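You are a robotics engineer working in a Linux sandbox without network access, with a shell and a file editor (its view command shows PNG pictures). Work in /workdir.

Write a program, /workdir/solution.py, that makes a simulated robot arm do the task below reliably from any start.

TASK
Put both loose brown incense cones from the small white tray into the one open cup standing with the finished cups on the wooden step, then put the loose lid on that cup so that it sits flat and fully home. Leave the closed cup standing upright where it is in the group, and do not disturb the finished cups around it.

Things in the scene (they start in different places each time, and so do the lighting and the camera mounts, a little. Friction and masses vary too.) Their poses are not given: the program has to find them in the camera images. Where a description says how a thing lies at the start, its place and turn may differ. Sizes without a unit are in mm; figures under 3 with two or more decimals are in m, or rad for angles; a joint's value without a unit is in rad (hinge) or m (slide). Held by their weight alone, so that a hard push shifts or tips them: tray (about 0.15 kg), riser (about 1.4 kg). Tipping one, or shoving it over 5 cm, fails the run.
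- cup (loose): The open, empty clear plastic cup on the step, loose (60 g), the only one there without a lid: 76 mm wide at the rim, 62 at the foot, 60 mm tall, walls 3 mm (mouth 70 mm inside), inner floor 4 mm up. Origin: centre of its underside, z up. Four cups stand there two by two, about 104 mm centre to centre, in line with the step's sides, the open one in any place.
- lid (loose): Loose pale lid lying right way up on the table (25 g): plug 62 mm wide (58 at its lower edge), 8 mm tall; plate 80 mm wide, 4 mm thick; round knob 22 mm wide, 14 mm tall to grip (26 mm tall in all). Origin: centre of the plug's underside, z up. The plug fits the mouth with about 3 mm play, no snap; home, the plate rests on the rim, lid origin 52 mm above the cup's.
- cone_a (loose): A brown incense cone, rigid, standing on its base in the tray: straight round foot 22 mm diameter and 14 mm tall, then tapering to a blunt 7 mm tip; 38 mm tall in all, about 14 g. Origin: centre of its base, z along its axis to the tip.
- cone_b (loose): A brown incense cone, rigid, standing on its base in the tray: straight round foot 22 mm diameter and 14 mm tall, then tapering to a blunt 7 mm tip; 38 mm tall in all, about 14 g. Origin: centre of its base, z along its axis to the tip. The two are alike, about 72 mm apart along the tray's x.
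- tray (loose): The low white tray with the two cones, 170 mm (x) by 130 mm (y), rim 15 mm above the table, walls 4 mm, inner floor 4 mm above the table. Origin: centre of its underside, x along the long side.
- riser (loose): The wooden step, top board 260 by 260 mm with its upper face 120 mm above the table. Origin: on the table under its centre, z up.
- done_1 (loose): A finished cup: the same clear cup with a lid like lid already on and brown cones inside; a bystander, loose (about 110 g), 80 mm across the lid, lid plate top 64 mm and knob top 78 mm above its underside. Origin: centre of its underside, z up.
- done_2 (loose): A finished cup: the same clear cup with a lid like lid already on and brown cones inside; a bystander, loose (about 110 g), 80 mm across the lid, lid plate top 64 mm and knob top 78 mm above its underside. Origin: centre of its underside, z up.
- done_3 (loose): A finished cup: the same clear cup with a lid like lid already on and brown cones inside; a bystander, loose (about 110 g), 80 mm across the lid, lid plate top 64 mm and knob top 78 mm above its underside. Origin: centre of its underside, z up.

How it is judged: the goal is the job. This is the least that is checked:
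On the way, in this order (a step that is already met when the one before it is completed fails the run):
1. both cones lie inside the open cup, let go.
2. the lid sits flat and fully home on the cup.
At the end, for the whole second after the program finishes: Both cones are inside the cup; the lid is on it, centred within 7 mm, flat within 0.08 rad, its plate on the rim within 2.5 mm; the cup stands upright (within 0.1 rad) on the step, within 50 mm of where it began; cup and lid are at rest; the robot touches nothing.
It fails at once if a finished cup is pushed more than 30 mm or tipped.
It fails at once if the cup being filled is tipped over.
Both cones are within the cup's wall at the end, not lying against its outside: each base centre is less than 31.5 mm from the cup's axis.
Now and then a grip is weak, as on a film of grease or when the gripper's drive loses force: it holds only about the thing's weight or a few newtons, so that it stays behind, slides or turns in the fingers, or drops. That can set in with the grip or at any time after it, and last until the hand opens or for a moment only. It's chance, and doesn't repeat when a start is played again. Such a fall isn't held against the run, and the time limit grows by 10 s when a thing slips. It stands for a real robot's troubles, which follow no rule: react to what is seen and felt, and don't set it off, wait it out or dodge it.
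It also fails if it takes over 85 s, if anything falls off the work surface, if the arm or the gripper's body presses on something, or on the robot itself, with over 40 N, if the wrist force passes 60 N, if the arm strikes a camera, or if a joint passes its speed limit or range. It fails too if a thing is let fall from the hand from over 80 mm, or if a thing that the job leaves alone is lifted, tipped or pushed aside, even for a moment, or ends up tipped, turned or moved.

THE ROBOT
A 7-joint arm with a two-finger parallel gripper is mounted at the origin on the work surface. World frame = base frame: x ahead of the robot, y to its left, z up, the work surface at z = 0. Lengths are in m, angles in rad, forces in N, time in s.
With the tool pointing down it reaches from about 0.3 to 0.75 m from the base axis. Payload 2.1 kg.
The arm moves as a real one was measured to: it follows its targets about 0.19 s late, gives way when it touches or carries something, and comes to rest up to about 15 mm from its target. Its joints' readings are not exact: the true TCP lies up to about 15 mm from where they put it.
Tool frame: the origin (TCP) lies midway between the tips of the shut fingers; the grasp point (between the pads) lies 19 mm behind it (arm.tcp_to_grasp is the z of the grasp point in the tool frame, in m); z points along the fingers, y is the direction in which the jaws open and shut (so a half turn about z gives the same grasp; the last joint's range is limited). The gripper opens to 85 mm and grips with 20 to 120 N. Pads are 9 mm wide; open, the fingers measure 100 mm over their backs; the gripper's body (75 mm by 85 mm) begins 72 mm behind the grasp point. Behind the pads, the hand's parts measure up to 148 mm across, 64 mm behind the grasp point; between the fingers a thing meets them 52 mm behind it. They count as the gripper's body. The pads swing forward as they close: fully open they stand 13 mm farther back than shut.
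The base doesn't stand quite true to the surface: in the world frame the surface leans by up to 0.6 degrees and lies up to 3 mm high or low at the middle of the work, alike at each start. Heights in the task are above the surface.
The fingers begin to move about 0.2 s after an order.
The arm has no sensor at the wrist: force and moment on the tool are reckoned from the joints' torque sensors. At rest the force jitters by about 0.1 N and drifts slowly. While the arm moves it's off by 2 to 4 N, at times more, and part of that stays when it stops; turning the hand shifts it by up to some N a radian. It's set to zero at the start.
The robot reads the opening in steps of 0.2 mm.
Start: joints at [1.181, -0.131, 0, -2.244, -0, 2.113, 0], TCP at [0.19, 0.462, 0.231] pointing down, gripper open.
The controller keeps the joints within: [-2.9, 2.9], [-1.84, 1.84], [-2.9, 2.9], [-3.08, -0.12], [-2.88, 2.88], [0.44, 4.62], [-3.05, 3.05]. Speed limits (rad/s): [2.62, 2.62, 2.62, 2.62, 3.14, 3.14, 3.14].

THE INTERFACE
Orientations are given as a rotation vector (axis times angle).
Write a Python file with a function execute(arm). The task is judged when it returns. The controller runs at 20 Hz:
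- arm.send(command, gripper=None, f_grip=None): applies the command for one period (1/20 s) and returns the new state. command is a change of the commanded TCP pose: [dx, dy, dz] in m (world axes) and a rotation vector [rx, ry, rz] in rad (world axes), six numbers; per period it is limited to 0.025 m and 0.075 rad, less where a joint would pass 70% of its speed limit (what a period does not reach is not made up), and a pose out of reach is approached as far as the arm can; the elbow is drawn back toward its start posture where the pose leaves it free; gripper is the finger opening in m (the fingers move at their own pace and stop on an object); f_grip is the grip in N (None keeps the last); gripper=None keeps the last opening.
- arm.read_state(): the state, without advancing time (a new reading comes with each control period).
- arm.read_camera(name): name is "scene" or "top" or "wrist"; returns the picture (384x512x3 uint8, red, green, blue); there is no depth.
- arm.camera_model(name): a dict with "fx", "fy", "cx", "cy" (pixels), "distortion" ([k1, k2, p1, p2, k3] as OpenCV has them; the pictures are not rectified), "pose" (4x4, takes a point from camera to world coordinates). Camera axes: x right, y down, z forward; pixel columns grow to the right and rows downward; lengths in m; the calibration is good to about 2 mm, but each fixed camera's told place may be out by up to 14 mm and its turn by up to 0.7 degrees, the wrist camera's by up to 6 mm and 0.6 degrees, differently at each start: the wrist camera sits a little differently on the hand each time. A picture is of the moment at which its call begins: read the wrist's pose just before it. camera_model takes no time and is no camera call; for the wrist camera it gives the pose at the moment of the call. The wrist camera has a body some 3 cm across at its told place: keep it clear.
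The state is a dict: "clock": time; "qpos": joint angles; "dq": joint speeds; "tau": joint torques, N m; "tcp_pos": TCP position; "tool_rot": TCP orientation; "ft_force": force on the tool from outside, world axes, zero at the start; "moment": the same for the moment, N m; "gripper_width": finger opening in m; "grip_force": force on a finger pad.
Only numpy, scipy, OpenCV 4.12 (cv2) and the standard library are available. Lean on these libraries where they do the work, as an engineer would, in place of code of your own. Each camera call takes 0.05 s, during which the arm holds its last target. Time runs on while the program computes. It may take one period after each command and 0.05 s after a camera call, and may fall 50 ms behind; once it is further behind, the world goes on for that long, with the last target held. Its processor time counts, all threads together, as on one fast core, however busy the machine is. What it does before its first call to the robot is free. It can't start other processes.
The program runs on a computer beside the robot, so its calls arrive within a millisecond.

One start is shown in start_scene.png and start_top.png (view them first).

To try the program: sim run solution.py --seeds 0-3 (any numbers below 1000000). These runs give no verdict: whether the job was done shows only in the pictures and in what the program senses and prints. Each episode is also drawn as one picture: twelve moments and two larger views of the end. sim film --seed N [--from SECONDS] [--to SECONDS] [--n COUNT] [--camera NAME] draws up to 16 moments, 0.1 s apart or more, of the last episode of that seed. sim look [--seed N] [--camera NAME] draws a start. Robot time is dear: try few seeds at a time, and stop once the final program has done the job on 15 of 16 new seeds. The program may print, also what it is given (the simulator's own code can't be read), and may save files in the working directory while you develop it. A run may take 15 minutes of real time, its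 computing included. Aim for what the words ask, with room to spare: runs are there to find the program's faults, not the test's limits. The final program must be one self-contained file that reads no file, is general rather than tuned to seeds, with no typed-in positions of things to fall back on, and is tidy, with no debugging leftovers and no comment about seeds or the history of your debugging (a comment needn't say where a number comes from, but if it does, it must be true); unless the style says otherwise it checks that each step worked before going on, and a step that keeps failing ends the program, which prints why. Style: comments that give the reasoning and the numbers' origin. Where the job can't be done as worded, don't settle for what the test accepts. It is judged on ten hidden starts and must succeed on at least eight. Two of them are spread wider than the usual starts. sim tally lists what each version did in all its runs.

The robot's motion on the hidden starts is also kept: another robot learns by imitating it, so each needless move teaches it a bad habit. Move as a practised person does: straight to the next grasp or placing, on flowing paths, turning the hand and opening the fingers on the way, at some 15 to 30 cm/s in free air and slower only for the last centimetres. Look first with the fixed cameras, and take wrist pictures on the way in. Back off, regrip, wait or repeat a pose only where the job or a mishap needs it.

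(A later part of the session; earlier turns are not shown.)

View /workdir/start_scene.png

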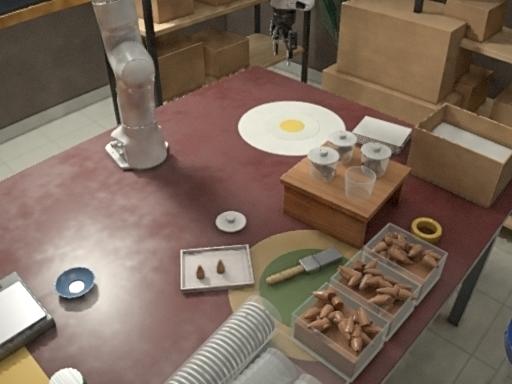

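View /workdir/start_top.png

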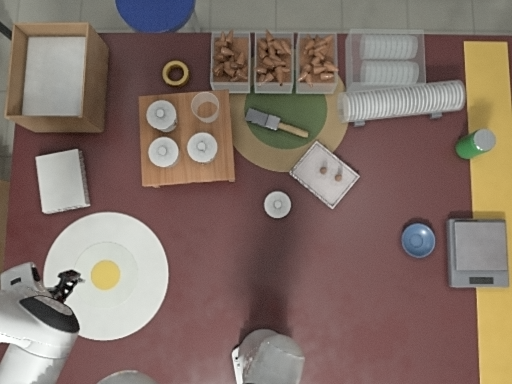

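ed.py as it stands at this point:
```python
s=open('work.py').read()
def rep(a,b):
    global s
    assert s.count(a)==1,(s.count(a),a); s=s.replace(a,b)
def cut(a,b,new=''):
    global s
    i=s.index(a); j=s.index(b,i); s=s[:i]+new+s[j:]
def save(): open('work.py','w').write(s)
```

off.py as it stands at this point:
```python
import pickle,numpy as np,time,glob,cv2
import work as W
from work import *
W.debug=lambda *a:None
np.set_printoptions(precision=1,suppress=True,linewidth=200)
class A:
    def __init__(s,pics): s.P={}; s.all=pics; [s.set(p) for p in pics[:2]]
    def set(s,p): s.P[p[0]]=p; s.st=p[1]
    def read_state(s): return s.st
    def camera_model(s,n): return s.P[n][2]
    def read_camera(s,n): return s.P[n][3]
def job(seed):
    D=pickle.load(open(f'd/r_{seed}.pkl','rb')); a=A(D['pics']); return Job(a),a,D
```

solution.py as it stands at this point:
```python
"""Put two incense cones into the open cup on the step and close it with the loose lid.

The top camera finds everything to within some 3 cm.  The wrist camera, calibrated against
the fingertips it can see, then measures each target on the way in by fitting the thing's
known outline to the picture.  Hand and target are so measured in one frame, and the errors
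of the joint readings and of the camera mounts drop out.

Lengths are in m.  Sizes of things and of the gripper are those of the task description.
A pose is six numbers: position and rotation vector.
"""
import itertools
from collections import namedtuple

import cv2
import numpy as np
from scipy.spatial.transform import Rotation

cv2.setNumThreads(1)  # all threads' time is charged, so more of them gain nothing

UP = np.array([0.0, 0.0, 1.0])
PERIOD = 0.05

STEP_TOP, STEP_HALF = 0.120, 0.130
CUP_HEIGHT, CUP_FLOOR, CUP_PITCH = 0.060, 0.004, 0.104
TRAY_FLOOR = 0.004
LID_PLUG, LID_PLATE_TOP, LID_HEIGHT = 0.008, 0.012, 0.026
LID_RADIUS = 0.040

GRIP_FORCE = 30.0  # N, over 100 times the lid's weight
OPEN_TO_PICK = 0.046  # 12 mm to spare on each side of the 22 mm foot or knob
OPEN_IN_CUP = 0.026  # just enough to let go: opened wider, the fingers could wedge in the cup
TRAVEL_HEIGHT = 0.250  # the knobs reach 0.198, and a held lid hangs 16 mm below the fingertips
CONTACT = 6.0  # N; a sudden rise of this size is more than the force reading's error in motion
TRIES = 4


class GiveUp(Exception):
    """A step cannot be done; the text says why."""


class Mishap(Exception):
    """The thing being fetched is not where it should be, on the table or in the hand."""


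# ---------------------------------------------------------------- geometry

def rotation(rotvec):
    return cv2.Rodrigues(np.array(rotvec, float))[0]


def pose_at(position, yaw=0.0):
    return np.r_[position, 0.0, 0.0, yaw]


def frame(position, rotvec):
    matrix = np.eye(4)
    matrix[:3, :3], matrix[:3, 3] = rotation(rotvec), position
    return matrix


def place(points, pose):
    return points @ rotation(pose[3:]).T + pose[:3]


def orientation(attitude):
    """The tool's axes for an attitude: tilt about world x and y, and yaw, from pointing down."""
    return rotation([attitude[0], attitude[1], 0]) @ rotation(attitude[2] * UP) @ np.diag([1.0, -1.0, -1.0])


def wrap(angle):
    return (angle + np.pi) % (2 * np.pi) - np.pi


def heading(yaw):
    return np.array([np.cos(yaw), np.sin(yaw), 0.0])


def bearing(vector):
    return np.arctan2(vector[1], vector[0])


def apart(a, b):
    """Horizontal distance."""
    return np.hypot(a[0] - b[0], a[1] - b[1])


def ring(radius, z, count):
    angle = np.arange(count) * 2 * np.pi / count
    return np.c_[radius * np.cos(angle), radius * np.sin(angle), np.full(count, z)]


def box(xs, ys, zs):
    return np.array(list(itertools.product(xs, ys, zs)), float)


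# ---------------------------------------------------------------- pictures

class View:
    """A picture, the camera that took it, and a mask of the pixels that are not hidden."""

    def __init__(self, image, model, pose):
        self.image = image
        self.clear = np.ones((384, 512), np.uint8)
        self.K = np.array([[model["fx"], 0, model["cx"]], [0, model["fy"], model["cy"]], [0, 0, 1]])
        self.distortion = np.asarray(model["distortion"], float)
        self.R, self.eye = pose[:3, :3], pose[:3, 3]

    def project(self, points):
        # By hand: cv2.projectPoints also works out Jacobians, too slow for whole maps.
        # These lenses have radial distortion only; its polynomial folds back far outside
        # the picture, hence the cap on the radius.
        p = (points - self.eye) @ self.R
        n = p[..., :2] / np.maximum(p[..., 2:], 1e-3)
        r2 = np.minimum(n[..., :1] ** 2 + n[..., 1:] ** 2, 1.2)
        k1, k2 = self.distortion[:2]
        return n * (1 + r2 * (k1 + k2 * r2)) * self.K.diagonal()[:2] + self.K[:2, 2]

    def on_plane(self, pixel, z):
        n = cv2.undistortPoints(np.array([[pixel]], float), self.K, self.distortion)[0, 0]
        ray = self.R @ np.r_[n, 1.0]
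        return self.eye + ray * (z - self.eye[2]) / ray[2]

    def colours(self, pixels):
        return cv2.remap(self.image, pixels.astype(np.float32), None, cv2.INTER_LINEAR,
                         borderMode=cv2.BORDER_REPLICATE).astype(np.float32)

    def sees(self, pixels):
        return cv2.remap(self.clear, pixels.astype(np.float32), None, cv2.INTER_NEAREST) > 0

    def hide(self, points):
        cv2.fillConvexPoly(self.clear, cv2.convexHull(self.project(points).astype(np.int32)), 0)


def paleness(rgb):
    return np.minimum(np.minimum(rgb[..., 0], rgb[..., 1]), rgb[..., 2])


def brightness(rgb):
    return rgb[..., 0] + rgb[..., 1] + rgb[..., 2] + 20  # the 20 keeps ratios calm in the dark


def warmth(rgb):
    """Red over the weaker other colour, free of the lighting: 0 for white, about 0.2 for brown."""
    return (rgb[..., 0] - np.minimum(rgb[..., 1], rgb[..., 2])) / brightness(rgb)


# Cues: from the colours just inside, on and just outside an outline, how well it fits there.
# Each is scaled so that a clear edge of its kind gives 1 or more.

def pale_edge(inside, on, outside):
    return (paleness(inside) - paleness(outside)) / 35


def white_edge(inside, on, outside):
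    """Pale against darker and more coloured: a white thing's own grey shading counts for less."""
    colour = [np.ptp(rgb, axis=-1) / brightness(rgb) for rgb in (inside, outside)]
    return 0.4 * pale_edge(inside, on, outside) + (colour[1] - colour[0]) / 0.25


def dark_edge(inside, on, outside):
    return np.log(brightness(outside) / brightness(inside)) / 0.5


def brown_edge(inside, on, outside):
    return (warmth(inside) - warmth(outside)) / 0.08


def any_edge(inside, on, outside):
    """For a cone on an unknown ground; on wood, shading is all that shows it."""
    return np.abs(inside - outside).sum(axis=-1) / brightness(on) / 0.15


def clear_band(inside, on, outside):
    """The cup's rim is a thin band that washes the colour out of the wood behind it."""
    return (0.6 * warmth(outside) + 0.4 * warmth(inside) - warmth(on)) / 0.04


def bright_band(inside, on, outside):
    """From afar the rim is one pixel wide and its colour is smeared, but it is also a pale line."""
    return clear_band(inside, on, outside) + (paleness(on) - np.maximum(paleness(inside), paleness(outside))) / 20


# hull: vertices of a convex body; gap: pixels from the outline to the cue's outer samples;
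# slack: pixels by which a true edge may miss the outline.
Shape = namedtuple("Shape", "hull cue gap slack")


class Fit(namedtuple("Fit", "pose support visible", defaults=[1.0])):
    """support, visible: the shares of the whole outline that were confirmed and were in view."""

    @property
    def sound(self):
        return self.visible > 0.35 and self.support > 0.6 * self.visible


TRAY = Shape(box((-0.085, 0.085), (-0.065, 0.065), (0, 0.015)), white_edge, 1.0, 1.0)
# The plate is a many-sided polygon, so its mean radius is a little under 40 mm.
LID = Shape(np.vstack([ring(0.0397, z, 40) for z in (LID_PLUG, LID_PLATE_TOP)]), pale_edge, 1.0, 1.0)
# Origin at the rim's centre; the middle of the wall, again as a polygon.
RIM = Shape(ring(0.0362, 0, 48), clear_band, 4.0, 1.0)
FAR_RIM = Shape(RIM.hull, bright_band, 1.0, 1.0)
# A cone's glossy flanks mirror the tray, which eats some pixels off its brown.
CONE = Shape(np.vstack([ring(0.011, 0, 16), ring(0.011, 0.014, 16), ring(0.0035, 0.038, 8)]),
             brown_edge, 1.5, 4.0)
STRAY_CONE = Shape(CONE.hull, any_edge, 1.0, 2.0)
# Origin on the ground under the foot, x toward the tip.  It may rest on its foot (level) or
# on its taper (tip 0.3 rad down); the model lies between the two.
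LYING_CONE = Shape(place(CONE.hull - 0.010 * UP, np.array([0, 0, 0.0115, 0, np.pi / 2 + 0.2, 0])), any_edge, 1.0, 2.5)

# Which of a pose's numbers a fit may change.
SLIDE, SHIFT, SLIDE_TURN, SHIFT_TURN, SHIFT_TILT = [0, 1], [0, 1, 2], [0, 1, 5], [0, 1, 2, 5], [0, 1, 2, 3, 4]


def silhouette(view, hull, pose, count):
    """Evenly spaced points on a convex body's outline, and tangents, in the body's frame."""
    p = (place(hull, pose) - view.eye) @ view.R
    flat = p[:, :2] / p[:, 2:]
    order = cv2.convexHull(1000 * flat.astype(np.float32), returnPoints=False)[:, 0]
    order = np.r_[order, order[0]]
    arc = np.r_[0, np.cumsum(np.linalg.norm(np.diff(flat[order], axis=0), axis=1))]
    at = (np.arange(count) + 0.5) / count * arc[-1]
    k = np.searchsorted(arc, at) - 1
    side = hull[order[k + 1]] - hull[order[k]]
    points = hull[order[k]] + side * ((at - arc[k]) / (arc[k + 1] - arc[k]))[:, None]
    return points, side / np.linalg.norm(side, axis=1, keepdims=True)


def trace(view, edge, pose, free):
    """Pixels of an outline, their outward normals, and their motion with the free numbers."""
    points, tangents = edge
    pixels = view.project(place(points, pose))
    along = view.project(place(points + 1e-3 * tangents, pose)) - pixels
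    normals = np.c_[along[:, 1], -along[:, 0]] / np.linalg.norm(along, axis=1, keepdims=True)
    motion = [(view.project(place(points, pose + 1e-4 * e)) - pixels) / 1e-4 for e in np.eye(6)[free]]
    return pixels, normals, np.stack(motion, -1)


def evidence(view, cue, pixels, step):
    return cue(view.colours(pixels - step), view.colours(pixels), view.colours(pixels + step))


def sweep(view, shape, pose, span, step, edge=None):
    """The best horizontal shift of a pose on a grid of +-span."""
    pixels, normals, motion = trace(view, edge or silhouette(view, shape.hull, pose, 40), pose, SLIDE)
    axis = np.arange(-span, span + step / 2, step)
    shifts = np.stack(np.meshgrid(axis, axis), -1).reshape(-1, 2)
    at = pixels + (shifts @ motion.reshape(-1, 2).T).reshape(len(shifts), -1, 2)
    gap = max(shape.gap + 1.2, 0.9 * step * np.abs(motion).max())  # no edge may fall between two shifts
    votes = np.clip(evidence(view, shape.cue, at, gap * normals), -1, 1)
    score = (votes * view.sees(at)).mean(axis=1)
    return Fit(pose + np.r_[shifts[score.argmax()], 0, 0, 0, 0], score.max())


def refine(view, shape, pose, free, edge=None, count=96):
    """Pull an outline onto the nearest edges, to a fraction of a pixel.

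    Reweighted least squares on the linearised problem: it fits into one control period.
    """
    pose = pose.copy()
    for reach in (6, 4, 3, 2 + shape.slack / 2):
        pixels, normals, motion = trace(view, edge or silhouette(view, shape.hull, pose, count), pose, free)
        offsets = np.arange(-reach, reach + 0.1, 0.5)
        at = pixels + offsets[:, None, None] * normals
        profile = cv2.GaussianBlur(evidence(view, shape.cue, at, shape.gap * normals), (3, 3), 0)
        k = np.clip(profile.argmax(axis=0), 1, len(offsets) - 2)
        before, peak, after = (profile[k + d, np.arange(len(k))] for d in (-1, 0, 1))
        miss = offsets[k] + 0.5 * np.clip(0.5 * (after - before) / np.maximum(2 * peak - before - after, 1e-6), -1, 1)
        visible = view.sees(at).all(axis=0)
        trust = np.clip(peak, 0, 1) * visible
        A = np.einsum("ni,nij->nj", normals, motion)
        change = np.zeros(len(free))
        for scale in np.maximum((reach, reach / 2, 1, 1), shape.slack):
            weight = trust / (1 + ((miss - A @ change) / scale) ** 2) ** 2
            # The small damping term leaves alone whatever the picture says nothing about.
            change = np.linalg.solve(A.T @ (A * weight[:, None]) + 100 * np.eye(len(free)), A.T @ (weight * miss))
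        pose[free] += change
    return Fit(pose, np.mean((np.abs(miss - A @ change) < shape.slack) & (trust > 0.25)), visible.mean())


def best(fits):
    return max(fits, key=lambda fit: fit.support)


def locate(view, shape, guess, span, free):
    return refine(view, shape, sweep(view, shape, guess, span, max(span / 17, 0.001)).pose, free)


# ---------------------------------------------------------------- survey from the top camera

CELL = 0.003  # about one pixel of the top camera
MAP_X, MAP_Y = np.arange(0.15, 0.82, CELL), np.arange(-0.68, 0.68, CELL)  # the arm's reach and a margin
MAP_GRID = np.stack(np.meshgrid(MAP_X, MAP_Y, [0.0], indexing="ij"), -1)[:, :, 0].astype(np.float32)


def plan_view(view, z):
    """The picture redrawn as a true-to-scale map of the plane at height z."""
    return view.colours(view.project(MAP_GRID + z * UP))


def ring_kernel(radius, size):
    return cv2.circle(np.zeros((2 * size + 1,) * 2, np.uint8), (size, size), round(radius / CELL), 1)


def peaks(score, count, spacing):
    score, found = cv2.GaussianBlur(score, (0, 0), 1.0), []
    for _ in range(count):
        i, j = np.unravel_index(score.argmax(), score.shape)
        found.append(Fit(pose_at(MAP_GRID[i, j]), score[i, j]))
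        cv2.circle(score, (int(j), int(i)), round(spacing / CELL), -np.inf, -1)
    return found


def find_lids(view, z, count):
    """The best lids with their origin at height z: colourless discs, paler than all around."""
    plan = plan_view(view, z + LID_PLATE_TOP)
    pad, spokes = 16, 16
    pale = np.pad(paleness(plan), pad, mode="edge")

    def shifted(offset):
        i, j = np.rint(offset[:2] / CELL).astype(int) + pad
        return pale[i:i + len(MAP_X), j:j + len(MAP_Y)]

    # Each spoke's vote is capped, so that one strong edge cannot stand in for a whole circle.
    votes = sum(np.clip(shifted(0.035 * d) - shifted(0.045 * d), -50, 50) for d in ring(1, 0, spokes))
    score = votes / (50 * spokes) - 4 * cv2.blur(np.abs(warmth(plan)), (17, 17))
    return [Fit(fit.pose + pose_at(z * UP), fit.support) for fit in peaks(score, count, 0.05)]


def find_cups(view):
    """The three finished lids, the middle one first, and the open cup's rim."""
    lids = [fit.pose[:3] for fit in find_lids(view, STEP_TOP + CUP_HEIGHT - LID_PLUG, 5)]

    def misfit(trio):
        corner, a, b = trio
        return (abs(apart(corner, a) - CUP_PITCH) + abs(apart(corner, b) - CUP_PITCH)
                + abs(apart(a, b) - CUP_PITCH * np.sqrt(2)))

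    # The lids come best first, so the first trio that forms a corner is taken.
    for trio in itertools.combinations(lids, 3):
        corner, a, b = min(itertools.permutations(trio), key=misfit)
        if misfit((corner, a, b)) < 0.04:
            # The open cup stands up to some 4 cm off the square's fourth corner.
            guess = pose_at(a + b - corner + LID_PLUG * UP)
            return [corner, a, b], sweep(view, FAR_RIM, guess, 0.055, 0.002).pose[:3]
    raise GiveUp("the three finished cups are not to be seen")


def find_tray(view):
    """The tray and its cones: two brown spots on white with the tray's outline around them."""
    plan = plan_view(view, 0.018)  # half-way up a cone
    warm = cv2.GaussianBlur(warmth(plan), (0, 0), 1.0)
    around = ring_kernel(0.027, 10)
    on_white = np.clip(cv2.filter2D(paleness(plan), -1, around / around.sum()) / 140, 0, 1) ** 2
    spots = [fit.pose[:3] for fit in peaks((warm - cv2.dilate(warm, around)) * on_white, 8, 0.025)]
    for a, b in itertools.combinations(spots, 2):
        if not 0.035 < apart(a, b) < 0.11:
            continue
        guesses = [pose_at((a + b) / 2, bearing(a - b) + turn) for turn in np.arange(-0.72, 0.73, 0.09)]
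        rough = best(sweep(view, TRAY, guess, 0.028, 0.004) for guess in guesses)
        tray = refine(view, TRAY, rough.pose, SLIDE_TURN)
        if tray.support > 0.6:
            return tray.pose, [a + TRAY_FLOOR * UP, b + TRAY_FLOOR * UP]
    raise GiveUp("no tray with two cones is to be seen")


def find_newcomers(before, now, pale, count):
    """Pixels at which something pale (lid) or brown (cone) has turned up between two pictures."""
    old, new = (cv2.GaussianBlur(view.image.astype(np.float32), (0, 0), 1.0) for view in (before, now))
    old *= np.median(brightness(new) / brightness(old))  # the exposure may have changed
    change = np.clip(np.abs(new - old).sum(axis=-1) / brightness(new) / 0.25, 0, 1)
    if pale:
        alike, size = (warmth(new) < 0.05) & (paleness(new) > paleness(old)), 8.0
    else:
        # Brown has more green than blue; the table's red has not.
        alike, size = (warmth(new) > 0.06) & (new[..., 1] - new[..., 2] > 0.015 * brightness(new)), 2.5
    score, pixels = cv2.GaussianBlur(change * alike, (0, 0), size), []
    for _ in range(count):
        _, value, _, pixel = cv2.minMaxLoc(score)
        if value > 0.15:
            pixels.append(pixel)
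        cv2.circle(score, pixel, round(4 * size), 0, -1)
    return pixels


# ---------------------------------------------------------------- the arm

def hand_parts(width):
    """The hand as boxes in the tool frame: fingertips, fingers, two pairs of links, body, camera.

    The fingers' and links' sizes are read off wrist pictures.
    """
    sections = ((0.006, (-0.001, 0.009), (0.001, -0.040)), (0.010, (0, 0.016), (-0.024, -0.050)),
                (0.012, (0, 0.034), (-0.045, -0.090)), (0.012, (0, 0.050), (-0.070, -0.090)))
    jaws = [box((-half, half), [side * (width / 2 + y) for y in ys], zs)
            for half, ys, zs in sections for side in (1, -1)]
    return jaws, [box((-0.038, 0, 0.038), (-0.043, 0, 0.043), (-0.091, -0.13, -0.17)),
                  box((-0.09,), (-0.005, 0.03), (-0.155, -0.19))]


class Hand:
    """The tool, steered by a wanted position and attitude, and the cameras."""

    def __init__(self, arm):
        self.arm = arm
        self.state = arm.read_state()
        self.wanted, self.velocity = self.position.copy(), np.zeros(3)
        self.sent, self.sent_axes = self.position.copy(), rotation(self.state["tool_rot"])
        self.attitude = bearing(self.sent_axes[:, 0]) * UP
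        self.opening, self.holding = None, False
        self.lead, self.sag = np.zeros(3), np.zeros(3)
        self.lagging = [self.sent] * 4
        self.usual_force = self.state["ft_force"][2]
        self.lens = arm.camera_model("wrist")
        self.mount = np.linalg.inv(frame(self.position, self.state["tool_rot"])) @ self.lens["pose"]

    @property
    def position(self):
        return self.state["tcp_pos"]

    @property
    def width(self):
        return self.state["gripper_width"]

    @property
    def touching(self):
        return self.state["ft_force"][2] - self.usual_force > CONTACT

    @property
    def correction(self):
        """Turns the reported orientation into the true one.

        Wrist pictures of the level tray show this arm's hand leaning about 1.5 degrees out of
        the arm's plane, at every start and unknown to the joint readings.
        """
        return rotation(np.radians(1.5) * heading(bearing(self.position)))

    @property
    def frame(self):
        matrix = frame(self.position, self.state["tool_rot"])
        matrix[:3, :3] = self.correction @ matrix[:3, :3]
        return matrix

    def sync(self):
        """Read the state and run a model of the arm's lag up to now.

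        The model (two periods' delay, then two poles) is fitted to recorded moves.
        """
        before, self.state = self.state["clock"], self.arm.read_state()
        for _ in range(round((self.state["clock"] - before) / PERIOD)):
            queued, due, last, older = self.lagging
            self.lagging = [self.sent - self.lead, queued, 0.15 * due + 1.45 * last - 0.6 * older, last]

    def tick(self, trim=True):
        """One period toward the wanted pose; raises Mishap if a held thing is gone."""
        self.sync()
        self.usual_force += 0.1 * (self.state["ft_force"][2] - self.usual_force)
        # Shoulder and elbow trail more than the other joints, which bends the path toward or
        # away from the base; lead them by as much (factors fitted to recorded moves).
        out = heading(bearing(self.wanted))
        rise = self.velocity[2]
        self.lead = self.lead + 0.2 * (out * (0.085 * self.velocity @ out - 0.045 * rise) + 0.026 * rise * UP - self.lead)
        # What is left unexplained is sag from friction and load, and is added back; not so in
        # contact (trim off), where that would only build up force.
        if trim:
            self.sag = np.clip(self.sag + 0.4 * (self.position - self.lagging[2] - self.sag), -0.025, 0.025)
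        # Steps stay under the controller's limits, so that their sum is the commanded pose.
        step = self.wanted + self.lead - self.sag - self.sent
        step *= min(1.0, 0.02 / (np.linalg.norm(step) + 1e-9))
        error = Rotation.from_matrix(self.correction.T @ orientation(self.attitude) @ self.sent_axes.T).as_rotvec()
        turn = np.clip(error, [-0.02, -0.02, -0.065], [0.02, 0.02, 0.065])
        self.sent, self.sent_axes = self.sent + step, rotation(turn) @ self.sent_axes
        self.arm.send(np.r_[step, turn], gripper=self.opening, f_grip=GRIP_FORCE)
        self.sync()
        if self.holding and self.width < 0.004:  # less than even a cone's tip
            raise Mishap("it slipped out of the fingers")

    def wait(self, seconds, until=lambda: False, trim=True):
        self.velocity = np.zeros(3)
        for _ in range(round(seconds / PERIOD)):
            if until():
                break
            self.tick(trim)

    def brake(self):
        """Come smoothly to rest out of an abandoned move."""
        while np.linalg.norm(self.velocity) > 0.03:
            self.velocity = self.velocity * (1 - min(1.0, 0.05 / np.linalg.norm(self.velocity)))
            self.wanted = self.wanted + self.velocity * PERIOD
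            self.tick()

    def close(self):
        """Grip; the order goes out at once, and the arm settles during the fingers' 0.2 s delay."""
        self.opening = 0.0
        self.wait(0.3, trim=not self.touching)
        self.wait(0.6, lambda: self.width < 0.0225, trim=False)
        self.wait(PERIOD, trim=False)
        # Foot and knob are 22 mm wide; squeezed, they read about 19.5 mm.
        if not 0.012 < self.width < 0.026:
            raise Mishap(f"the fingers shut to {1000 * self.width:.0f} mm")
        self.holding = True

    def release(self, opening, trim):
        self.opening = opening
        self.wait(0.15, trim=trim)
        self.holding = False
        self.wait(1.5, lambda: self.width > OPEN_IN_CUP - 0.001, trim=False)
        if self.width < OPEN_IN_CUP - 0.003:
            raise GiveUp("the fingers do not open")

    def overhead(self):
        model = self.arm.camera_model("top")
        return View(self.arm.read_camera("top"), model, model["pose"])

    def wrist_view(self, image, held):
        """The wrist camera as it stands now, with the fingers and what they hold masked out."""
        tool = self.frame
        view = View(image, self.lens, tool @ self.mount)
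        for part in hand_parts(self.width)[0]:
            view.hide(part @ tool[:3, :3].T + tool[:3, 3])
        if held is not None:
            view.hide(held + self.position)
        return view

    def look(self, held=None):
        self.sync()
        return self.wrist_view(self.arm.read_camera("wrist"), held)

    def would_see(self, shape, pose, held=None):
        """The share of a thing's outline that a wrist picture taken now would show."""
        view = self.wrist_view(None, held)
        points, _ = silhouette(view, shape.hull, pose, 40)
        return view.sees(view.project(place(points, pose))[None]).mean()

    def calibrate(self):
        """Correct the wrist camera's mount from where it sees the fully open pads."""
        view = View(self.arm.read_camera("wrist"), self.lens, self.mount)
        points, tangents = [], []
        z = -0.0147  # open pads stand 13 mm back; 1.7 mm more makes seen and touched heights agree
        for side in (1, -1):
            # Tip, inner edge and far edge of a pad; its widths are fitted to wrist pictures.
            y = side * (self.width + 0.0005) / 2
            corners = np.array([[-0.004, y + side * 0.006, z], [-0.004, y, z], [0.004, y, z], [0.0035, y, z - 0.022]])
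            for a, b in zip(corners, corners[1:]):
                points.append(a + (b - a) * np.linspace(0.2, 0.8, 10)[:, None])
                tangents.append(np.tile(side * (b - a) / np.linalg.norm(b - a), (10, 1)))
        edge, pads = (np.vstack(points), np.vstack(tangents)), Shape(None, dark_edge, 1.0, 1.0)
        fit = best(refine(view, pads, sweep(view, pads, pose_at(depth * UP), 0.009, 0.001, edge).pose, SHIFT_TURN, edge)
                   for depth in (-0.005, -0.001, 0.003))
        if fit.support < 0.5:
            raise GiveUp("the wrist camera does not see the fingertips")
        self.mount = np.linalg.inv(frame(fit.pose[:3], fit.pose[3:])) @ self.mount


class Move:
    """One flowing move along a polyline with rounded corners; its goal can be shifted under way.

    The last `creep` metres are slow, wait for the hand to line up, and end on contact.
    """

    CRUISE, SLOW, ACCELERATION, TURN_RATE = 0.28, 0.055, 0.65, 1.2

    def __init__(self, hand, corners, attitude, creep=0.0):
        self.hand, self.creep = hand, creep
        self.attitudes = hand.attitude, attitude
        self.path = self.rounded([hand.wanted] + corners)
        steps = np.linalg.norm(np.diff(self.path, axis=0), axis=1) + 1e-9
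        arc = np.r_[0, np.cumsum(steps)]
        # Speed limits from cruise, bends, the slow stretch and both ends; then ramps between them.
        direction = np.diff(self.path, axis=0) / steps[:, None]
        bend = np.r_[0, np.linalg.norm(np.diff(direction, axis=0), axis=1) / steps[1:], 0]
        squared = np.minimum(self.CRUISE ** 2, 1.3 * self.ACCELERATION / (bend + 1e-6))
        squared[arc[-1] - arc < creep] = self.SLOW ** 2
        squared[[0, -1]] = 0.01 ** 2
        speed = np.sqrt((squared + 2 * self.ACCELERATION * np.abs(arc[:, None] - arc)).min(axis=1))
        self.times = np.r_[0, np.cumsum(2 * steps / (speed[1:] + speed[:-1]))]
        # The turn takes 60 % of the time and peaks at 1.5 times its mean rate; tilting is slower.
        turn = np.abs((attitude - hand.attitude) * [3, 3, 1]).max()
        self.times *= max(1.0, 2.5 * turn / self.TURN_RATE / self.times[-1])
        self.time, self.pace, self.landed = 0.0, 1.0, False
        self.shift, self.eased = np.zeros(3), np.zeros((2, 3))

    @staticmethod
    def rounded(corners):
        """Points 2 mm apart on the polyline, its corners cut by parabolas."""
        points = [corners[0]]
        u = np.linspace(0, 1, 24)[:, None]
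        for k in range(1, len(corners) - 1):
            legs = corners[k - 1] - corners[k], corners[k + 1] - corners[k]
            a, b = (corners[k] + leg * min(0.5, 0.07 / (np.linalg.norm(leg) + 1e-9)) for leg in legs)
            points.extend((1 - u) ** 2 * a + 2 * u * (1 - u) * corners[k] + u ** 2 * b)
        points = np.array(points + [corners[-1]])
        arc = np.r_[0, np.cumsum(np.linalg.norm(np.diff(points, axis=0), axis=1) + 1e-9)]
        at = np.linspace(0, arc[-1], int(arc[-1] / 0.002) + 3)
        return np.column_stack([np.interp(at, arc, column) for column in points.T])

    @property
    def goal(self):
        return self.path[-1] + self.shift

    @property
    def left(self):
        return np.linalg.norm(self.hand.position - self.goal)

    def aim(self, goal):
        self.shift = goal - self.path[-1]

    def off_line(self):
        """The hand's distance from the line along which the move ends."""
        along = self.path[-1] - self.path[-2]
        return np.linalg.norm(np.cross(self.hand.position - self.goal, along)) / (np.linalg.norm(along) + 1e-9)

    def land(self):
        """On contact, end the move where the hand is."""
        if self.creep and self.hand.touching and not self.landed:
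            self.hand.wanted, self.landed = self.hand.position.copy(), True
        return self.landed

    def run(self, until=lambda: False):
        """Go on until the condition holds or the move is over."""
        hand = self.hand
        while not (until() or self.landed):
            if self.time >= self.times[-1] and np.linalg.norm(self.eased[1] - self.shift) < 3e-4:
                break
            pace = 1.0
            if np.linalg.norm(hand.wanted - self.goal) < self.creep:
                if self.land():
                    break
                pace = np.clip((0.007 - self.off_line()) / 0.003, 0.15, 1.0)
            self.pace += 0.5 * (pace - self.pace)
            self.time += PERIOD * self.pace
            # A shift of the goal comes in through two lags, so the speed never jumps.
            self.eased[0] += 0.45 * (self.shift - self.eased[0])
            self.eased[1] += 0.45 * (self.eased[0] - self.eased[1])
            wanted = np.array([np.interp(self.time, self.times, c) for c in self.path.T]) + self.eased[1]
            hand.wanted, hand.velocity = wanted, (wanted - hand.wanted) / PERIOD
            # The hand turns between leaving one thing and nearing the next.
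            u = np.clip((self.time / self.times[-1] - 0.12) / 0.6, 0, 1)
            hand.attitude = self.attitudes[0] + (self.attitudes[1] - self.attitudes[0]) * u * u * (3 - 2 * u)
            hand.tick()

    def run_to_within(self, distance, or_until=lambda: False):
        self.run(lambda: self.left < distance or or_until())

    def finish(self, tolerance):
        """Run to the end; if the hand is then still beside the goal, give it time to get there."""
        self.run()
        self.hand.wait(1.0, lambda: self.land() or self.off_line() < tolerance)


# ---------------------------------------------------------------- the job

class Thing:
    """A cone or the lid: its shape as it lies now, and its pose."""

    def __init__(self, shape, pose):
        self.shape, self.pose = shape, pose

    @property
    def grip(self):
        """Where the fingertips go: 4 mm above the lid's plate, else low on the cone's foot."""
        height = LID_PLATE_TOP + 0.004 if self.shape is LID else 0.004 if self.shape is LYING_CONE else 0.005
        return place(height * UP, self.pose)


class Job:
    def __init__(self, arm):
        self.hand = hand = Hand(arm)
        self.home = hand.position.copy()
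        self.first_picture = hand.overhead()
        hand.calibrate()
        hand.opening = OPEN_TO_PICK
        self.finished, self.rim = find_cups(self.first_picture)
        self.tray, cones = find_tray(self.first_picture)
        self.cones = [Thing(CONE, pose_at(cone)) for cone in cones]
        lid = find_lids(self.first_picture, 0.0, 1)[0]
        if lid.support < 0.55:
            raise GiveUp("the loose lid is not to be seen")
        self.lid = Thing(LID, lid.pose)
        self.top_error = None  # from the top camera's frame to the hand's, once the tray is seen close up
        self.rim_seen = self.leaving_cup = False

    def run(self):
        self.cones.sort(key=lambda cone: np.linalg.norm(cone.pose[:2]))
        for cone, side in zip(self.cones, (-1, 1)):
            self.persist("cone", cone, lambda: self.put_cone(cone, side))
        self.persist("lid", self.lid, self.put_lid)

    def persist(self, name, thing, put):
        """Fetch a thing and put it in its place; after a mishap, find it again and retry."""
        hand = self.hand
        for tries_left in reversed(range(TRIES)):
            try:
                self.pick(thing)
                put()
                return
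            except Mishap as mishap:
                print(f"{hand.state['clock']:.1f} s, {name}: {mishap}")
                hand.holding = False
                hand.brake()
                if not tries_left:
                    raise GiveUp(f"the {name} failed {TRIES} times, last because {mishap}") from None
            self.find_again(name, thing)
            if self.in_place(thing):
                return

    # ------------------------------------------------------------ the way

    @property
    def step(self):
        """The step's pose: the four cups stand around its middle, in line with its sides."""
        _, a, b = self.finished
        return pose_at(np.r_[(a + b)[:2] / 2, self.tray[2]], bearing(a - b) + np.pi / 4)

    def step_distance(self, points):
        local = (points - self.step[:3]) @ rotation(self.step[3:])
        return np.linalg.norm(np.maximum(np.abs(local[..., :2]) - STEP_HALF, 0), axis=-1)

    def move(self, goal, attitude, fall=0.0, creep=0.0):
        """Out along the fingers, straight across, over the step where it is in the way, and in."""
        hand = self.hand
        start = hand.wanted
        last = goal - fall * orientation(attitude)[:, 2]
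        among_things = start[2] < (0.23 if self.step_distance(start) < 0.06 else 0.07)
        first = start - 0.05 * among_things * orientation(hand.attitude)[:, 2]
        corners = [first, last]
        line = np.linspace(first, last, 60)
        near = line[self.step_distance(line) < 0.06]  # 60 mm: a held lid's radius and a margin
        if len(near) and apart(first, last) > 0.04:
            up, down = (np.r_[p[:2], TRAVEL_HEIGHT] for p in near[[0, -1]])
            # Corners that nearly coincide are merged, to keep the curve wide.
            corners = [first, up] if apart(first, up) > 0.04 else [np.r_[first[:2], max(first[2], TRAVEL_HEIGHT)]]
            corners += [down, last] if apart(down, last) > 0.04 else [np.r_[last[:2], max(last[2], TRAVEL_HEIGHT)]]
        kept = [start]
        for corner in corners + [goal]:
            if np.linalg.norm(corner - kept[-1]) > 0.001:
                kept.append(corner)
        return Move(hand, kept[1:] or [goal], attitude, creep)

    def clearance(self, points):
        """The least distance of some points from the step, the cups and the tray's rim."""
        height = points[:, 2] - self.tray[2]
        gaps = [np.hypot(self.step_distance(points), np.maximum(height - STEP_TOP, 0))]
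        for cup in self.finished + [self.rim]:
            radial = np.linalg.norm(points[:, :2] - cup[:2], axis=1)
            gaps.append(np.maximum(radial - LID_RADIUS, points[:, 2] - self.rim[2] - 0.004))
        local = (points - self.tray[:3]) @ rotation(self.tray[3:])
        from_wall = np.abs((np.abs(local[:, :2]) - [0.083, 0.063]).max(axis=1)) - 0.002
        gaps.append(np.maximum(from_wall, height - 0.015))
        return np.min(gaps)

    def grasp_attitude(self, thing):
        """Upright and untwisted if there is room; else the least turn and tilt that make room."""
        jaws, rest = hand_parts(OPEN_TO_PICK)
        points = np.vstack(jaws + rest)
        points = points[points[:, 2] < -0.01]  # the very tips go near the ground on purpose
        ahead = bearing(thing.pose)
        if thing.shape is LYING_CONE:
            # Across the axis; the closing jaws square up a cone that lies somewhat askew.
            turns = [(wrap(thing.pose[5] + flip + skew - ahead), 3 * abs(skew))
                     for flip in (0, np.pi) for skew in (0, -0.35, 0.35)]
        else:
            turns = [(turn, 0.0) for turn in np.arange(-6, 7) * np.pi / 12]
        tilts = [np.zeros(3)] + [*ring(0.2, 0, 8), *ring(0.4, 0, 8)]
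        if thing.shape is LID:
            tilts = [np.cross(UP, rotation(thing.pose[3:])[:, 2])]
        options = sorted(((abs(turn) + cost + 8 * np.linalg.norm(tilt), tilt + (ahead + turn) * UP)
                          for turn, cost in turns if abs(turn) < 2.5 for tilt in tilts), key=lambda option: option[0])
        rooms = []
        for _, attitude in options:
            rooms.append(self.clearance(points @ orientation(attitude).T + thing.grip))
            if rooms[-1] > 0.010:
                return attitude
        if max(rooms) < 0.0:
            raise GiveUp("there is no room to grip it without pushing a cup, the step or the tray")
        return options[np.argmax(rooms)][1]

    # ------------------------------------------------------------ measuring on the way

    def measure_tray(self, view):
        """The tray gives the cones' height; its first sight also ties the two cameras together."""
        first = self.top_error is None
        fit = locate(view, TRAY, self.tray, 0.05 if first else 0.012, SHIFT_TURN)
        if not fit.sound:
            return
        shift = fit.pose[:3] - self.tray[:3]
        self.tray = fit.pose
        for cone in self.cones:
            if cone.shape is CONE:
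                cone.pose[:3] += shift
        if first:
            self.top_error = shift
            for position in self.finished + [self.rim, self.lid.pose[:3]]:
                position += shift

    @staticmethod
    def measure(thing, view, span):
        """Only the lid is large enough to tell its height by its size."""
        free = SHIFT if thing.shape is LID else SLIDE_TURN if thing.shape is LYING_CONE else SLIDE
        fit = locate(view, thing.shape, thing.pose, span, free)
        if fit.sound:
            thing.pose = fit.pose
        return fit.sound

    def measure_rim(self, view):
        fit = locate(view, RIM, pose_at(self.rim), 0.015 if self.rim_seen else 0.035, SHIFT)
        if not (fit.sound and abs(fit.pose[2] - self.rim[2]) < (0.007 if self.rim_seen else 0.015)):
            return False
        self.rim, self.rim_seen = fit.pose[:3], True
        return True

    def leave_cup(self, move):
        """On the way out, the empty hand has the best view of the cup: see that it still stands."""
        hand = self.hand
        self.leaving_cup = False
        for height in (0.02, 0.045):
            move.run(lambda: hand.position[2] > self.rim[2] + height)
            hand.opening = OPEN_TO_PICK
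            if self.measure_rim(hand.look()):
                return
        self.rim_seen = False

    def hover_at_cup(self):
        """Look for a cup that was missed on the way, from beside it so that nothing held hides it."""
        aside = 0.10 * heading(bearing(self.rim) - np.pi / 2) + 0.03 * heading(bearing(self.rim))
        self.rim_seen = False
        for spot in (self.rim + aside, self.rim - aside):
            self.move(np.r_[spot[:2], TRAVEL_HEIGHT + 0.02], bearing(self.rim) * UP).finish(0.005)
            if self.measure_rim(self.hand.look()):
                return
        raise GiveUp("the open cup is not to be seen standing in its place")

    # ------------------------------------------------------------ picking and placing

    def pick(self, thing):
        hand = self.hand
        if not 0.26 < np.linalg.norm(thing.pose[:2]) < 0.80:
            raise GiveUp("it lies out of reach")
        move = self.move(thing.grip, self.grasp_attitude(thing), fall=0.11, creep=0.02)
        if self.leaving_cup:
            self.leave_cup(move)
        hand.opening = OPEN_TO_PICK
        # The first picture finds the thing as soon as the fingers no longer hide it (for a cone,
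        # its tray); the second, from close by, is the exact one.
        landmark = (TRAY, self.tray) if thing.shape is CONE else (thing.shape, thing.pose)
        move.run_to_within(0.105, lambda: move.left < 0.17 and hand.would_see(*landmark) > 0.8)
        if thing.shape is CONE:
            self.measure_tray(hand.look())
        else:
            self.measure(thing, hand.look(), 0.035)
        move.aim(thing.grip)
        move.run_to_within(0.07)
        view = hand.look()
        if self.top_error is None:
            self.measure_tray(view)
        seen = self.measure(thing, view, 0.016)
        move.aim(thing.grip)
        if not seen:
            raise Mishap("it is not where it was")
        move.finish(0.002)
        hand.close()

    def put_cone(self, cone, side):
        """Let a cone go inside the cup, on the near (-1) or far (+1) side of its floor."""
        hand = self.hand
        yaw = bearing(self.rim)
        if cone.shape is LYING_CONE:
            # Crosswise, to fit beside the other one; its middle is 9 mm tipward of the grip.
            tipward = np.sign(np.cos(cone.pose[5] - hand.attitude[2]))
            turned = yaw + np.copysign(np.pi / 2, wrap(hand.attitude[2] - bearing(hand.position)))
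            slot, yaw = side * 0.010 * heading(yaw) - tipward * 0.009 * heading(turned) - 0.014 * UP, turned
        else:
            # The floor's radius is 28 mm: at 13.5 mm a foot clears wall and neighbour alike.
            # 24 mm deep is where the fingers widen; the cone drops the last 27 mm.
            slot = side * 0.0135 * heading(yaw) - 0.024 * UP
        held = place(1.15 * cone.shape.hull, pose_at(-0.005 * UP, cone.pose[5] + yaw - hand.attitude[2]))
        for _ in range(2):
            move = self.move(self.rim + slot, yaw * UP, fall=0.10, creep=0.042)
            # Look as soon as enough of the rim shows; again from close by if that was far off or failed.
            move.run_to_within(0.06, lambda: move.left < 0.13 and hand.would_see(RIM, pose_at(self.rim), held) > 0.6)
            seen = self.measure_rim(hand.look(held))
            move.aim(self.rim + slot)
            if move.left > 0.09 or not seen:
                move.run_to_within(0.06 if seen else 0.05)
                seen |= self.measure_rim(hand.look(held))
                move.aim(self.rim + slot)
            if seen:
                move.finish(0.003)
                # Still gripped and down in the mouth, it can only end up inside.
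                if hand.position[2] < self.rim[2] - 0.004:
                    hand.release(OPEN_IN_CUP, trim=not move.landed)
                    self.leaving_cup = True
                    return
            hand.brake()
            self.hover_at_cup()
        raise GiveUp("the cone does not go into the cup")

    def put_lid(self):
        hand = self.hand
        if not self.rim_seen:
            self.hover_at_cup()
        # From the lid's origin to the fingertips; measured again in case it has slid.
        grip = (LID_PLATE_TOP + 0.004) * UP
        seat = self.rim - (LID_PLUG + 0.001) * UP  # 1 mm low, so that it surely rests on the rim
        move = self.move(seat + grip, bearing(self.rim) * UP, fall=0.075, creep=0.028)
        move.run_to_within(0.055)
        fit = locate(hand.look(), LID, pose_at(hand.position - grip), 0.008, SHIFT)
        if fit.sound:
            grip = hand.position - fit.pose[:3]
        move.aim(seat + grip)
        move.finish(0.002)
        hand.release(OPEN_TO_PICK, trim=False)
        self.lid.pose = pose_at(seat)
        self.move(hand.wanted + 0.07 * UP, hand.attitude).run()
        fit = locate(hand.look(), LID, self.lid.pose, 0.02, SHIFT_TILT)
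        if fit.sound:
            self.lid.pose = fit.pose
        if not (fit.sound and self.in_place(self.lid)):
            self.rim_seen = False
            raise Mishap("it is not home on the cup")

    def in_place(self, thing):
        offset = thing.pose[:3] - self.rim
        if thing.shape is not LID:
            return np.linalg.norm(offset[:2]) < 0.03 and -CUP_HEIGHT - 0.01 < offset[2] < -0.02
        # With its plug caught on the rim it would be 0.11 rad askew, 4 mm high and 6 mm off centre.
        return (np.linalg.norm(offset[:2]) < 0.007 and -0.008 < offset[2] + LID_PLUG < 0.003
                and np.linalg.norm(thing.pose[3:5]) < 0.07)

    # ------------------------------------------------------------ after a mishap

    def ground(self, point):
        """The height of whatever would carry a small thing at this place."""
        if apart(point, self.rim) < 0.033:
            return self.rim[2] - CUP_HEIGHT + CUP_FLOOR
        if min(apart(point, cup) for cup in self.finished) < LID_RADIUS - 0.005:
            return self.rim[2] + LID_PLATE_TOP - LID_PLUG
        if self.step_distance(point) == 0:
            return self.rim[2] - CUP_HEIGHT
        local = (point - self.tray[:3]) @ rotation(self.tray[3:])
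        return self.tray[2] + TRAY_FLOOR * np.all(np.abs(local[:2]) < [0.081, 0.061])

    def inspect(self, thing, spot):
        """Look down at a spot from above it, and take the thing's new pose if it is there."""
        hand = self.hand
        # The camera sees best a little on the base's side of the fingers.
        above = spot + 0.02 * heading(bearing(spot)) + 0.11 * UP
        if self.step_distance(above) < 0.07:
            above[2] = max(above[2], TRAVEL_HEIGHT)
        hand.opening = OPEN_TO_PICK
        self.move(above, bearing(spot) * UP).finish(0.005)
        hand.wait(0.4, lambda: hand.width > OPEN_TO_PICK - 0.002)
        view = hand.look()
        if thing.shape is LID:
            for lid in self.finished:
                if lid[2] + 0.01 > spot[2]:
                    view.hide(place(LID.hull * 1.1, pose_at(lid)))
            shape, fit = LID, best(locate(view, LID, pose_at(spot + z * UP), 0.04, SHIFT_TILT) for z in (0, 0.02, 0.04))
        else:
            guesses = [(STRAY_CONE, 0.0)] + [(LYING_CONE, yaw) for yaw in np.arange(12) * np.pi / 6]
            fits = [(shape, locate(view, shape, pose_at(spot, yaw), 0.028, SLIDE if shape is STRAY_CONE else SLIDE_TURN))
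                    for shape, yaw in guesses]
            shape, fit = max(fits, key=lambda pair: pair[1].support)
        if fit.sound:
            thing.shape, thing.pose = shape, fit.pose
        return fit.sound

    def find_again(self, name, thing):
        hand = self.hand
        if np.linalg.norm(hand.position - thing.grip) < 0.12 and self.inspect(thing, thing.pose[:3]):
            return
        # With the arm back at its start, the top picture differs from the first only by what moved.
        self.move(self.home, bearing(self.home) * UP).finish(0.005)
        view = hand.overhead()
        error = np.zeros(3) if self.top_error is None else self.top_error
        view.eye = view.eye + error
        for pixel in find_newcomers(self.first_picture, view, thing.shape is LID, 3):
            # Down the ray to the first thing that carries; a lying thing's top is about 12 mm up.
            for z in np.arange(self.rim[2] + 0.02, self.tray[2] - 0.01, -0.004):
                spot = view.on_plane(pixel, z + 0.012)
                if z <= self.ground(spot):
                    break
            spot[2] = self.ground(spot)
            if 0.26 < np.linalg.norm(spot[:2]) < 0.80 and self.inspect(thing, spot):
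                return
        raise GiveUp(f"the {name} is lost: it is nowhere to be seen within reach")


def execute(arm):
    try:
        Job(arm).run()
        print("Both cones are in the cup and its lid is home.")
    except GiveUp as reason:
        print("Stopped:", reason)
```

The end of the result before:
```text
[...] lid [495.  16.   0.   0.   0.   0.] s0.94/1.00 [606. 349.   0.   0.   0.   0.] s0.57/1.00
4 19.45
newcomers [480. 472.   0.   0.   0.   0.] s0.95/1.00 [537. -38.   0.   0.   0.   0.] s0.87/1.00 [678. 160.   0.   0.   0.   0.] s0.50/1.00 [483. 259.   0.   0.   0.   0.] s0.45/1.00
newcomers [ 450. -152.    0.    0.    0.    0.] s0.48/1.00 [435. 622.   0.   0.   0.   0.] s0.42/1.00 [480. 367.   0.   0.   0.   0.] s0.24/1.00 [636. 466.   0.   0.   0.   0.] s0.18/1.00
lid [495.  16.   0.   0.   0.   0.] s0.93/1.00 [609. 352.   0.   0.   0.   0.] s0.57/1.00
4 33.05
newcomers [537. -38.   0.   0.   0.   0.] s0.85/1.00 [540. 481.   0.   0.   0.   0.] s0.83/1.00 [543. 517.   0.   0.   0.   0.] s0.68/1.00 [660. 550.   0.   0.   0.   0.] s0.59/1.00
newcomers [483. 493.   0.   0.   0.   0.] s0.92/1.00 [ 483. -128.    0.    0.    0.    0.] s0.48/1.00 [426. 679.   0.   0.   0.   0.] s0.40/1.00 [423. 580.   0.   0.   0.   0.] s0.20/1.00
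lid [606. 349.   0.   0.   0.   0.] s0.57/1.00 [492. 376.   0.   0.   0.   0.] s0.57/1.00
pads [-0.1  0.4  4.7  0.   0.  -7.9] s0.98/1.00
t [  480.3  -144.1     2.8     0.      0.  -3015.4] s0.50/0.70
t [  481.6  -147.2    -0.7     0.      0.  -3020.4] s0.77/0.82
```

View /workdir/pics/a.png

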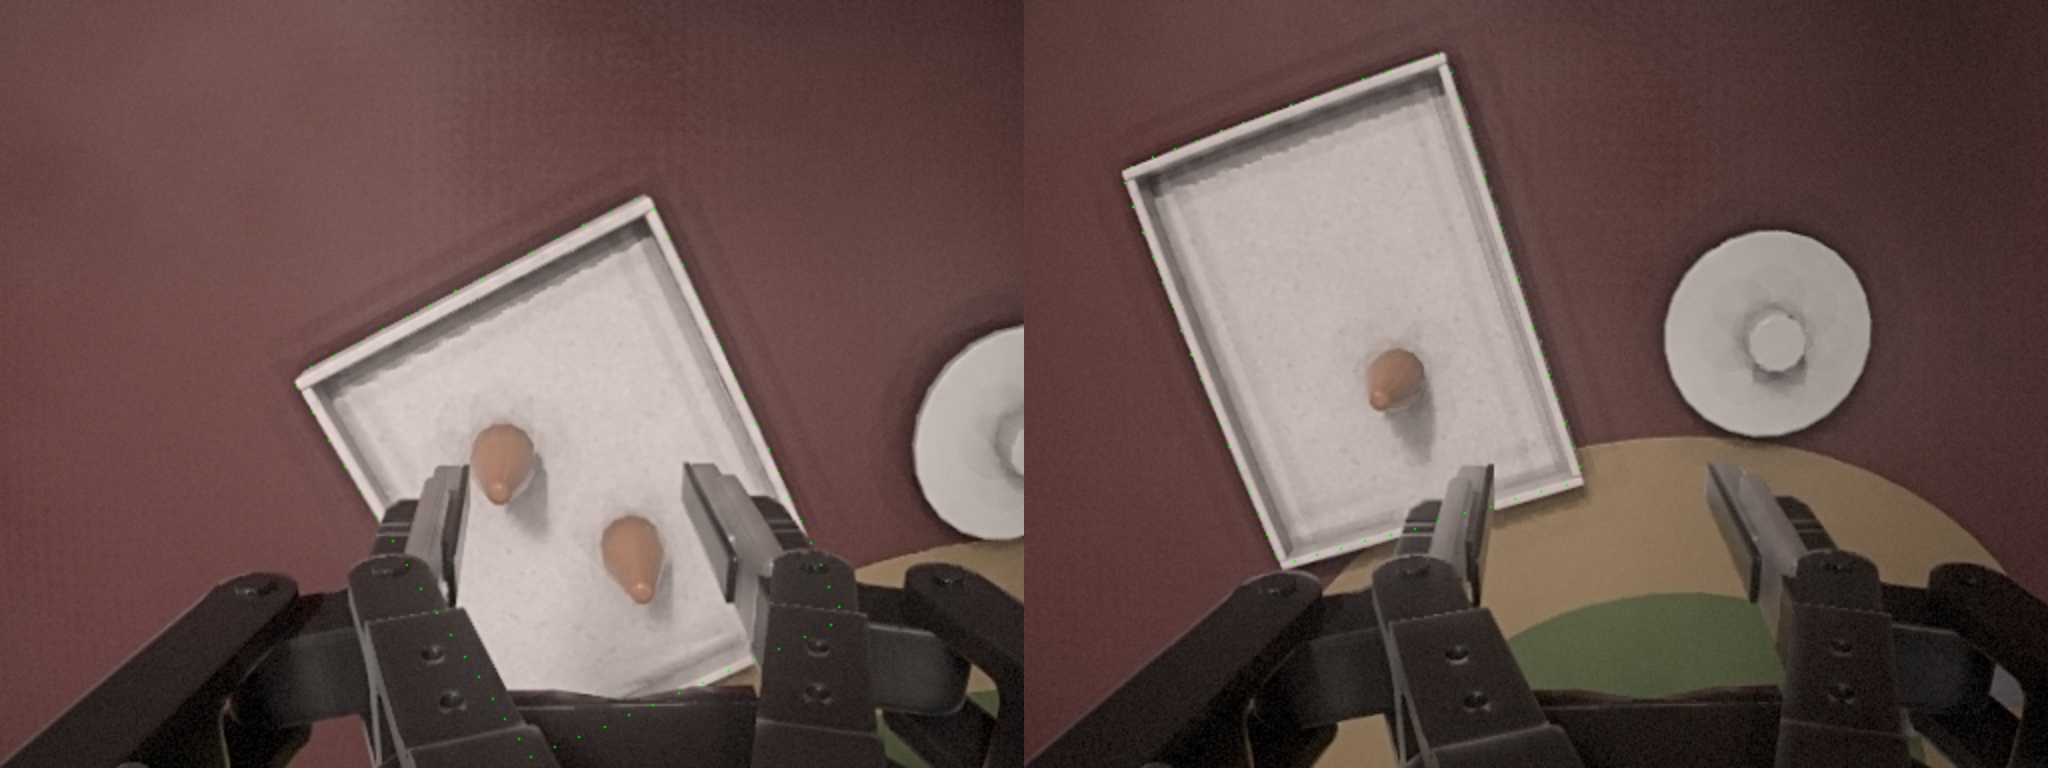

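```bash
cd /workdir; python3 - <<'E'
from ed import *
rep("if fit.support > 0.25]","if fit.support > 0.45]")
rep("    return jaws, [box(","    palm = box((-0.019, 0.019), (-0.043, 0.043), (-0.095, -0.1))\n    return jaws + [palm], [box(")
rep('''"""The hand as boxes in the tool frame: fingertips, fingers, two pairs of links, body, camera.

    The fingers' and links' sizes are read off wrist pictures.''','''"""The hand as boxes in the tool frame: the parts the wrist camera sees, and body and camera.

    Sizes of the former (fingertips, fingers, two pairs of links, palm) are read off its pictures.''')
save()
E
cat > t16.py <<'E'
from off import *
R=[]
FL=box((-.085,.085),(-.065,.065),(0.015,))
for seed in range(12):
    j,a,D=job(seed)
    for p in D['pics'][2:]:
        if p[0]!='wrist' or apart(p[1]['tcp_pos'],j.tray)>.15 or p[1]['gripper_width']<.04 or p[1]['tcp_pos'][2]>.2: continue
        a.set(p); v=j.hand.look(); g=j.tray+pose_at(.003*UP)
        f=locate(v,TRAY,g,.05,SHIFT_TURN)
        if not f.sound: continue
        f2=locate(v,TRAY._replace(hull=FL),g,.05,SHIFT_TURN); f4=refine(v,TRAY._replace(hull=FL,cue=pale_edge),f2.pose,SHIFT_TURN)
        P,T=silhouette(v,TRAY.hull,f.pose,96); k=P[:,2]>.0149; f3=refine(v,TRAY,f.pose,SHIFT_TURN,(P[k],T[k]))
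        R.append([x.pose[2]*1e3 for x in (f,f2,f3,f4)]); print(seed,'%.3f'%p[1]['tcp_pos'][2],np.array(R[-1]),['%.2f'%x.support for x in (f,f2,f3,f4)],'%.2f'%f.visible)
R=np.array(R);print(R.mean(0),R.std(0).round(2).tolist(),R.min(0),R.max(0))
E
python3 t16.py
```

```text
0 0.113 [4.  4.  4.1 3.9] ['0.62', '0.59', '0.46', '0.59'] 0.64
0 0.082 [3.8 4.1 3.9 3.9] ['0.57', '0.57', '0.39', '0.57'] 0.58
0 0.155 [3.7 9.  3.1 8.5] ['0.83', '0.71', '0.76', '0.71'] 0.83
0 0.076 [3.3 3.3 3.3 3.1] ['0.77', '0.77', '0.77', '0.78'] 0.77
1 0.111 [3.2 3.5 3.4 3.3] ['0.44', '0.44', '0.15', '0.44'] 0.44
1 0.075 [3.2 3.3 3.1 3. ] ['0.43', '0.42', '0.25', '0.43'] 0.43
1 0.168 [4.1 5.  4.5 4.8] ['0.83', '0.73', '0.79', '0.75'] 0.83
1 0.080 [3.7 3.7 3.7 3.5] ['0.76', '0.76', '0.76', '0.76'] 0.77
2 0.110 [4.3 5.1 4.6 4.7] ['0.66', '0.62', '0.52', '0.64'] 0.66
2 0.083 [4.2 4.4 4.7 4.1] ['0.64', '0.64', '0.48', '0.64'] 0.64
2 0.145 [3.3 3.  3.  2.8] ['0.81', '0.69', '0.73', '0.69'] 0.81
2 0.081 [3.3 3.3 3.3 3. ] ['0.82', '0.82', '0.82', '0.82'] 0.82
3 0.106 [3.7 3.4 3.5 3.2] ['0.48', '0.49', '0.31', '0.49'] 0.49
3 0.079 [3.4 3.4 3.2 3.2] ['0.48', '0.48', '0.31', '0.48'] 0.49
3 0.163 [4.2 4.2 4.2 3.8] ['0.84', '0.84', '0.84', '0.84'] 0.84
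3 0.080 [3.6 3.6 3.6 3.4] ['0.66', '0.66', '0.66', '0.66'] 0.66
4 0.112 [2.8 2.7 2.8 2.5] ['0.48', '0.48', '0.32', '0.48'] 0.48
4 0.075 [3.  3.1 2.9 2.9] ['0.53', '0.54', '0.38', '0.54'] 0.53
4 0.155 [-0.7  2.4  3.5  2.1] ['0.77', '0.81', '0.74', '0.81'] 0.82
4 0.069 [3.  3.  3.  2.8] ['0.68', '0.68', '0.68', '0.68'] 0.68
5 0.110 [2.5 3.8 2.5 3.5] ['0.46', '0.45', '0.02', '0.45'] 0.46
5 0.078 [3.4 3.3 3.5 3.6] ['0.46', '0.46', '0.30', '0.46'] 0.46
5 0.148 [2.6 3.7 2.9 3.4] ['0.82', '0.82', '0.75', '0.82'] 0.82
5 0.080 [3.1 3.1 3.1 2.9] ['0.69', '0.69', '0.69', '0.70'] 0.70
6 0.111 [3.5 3.4 3.5 3.1] ['0.44', '0.45', '0.26', '0.45'] 0.44
6 0.076 [3.3 3.2 3.2 3. ] ['0.44', '0.44', '0.26', '0.44'] 0.44
6 0.159 [3.5 4.4 4.4 4. ] ['0.81', '0.81', '0.74', '0.81'] 0.81
6 0.073 [3.7 3.7 3.7 3.5] ['0.72', '0.72', '0.72', '0.72'] 0.72
7 0.107 [2.2 2.2 2.2 2. ] ['0.47', '0.47', '0.32', '0.48'] 0.48
7 0.080 [2.2 2.2 2.2 2. ] ['0.45', '0.47', '0.32', '0.48'] 0.48
7 0.163 [1.  2.4 2.7 2. ] ['0.91', '0.94', '0.91', '0.95'] 0.95
7 0.070 [2.6 2.6 2.6 2.4] ['0.64', '0.64', '0.64', '0.64'] 0.64
8 0.166 [3.9 4.5 3.3 4.1] ['0.77', '0.73', '0.70', '0.73'] 0.77
8 0.074 [2.8 2.8 2.8 2.4] ['0.64', '0.64', '0.64', '0.64'] 0.65
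8 0.174 [2.2 2.2 2.2 1.7] ['0.90', '0.90', '0.90', '0.90'] 0.90
8 0.076 [2.3 2.3 2.3 2. ] ['0.65', '0.65', '0.65', '0.65'] 0.65
9 0.105 [2.7 2.8 2.8 2.6] ['0.46', '0.47', '0.34', '0.41'] 0.50
9 0.074 [2.8 2.7 2.8 2.6] ['0.49', '0.46', '0.33', '0.48'] 0.49
9 0.140 [4.  4.2 3.5 4.2] ['0.82', '0.77', '0.75', '0.82'] 0.82
9 0.079 [3.3 3.3 3.3 3.1] ['0.76', '0.76', '0.76', '0.76'] 0.76
10 0.150 [3.9 3.9 3.8 3.6] ['0.65', '0.66', '0.53', '0.66'] 0.65
10 0.076 [3.7 3.8 3.7 3.5] ['0.51', '0.51', '0.35', '0.50'] 0.51
10 0.175 [3.9 3.9 3.9 3.6] ['0.98', '0.98', '0.98', '0.98'] 0.98
10 0.076 [3.6 3.6 3.6 3.4] ['0.66', '0.66', '0.66', '0.66'] 0.66
10 0.163 [3.5 3.6 5.3 3.1] ['0.62', '0.62', '0.59', '0.62'] 0.62
11 0.106 [2.9 2.8 3.  2.3] ['0.43', '0.43', '0.25', '0.43'] 0.43
11 0.075 [2.  1.8 2.  1.5] ['0.45', '0.45', '0.27', '0.45'] 0.45
11 0.140 [4.9 4.5 3.6 8.7] ['0.75', '0.65', '0.74', '0.70'] 0.81
11 0.078 [2.8 2.8 2.8 2.3] ['0.76', '0.76', '0.75', '0.73'] 0.78
[3.2 3.5 3.3 3.3] [0.89, 1.08, 0.69, 1.32] [-0.7  1.8  2.   1.5] [4.9 9.  5.3 8.7]
```

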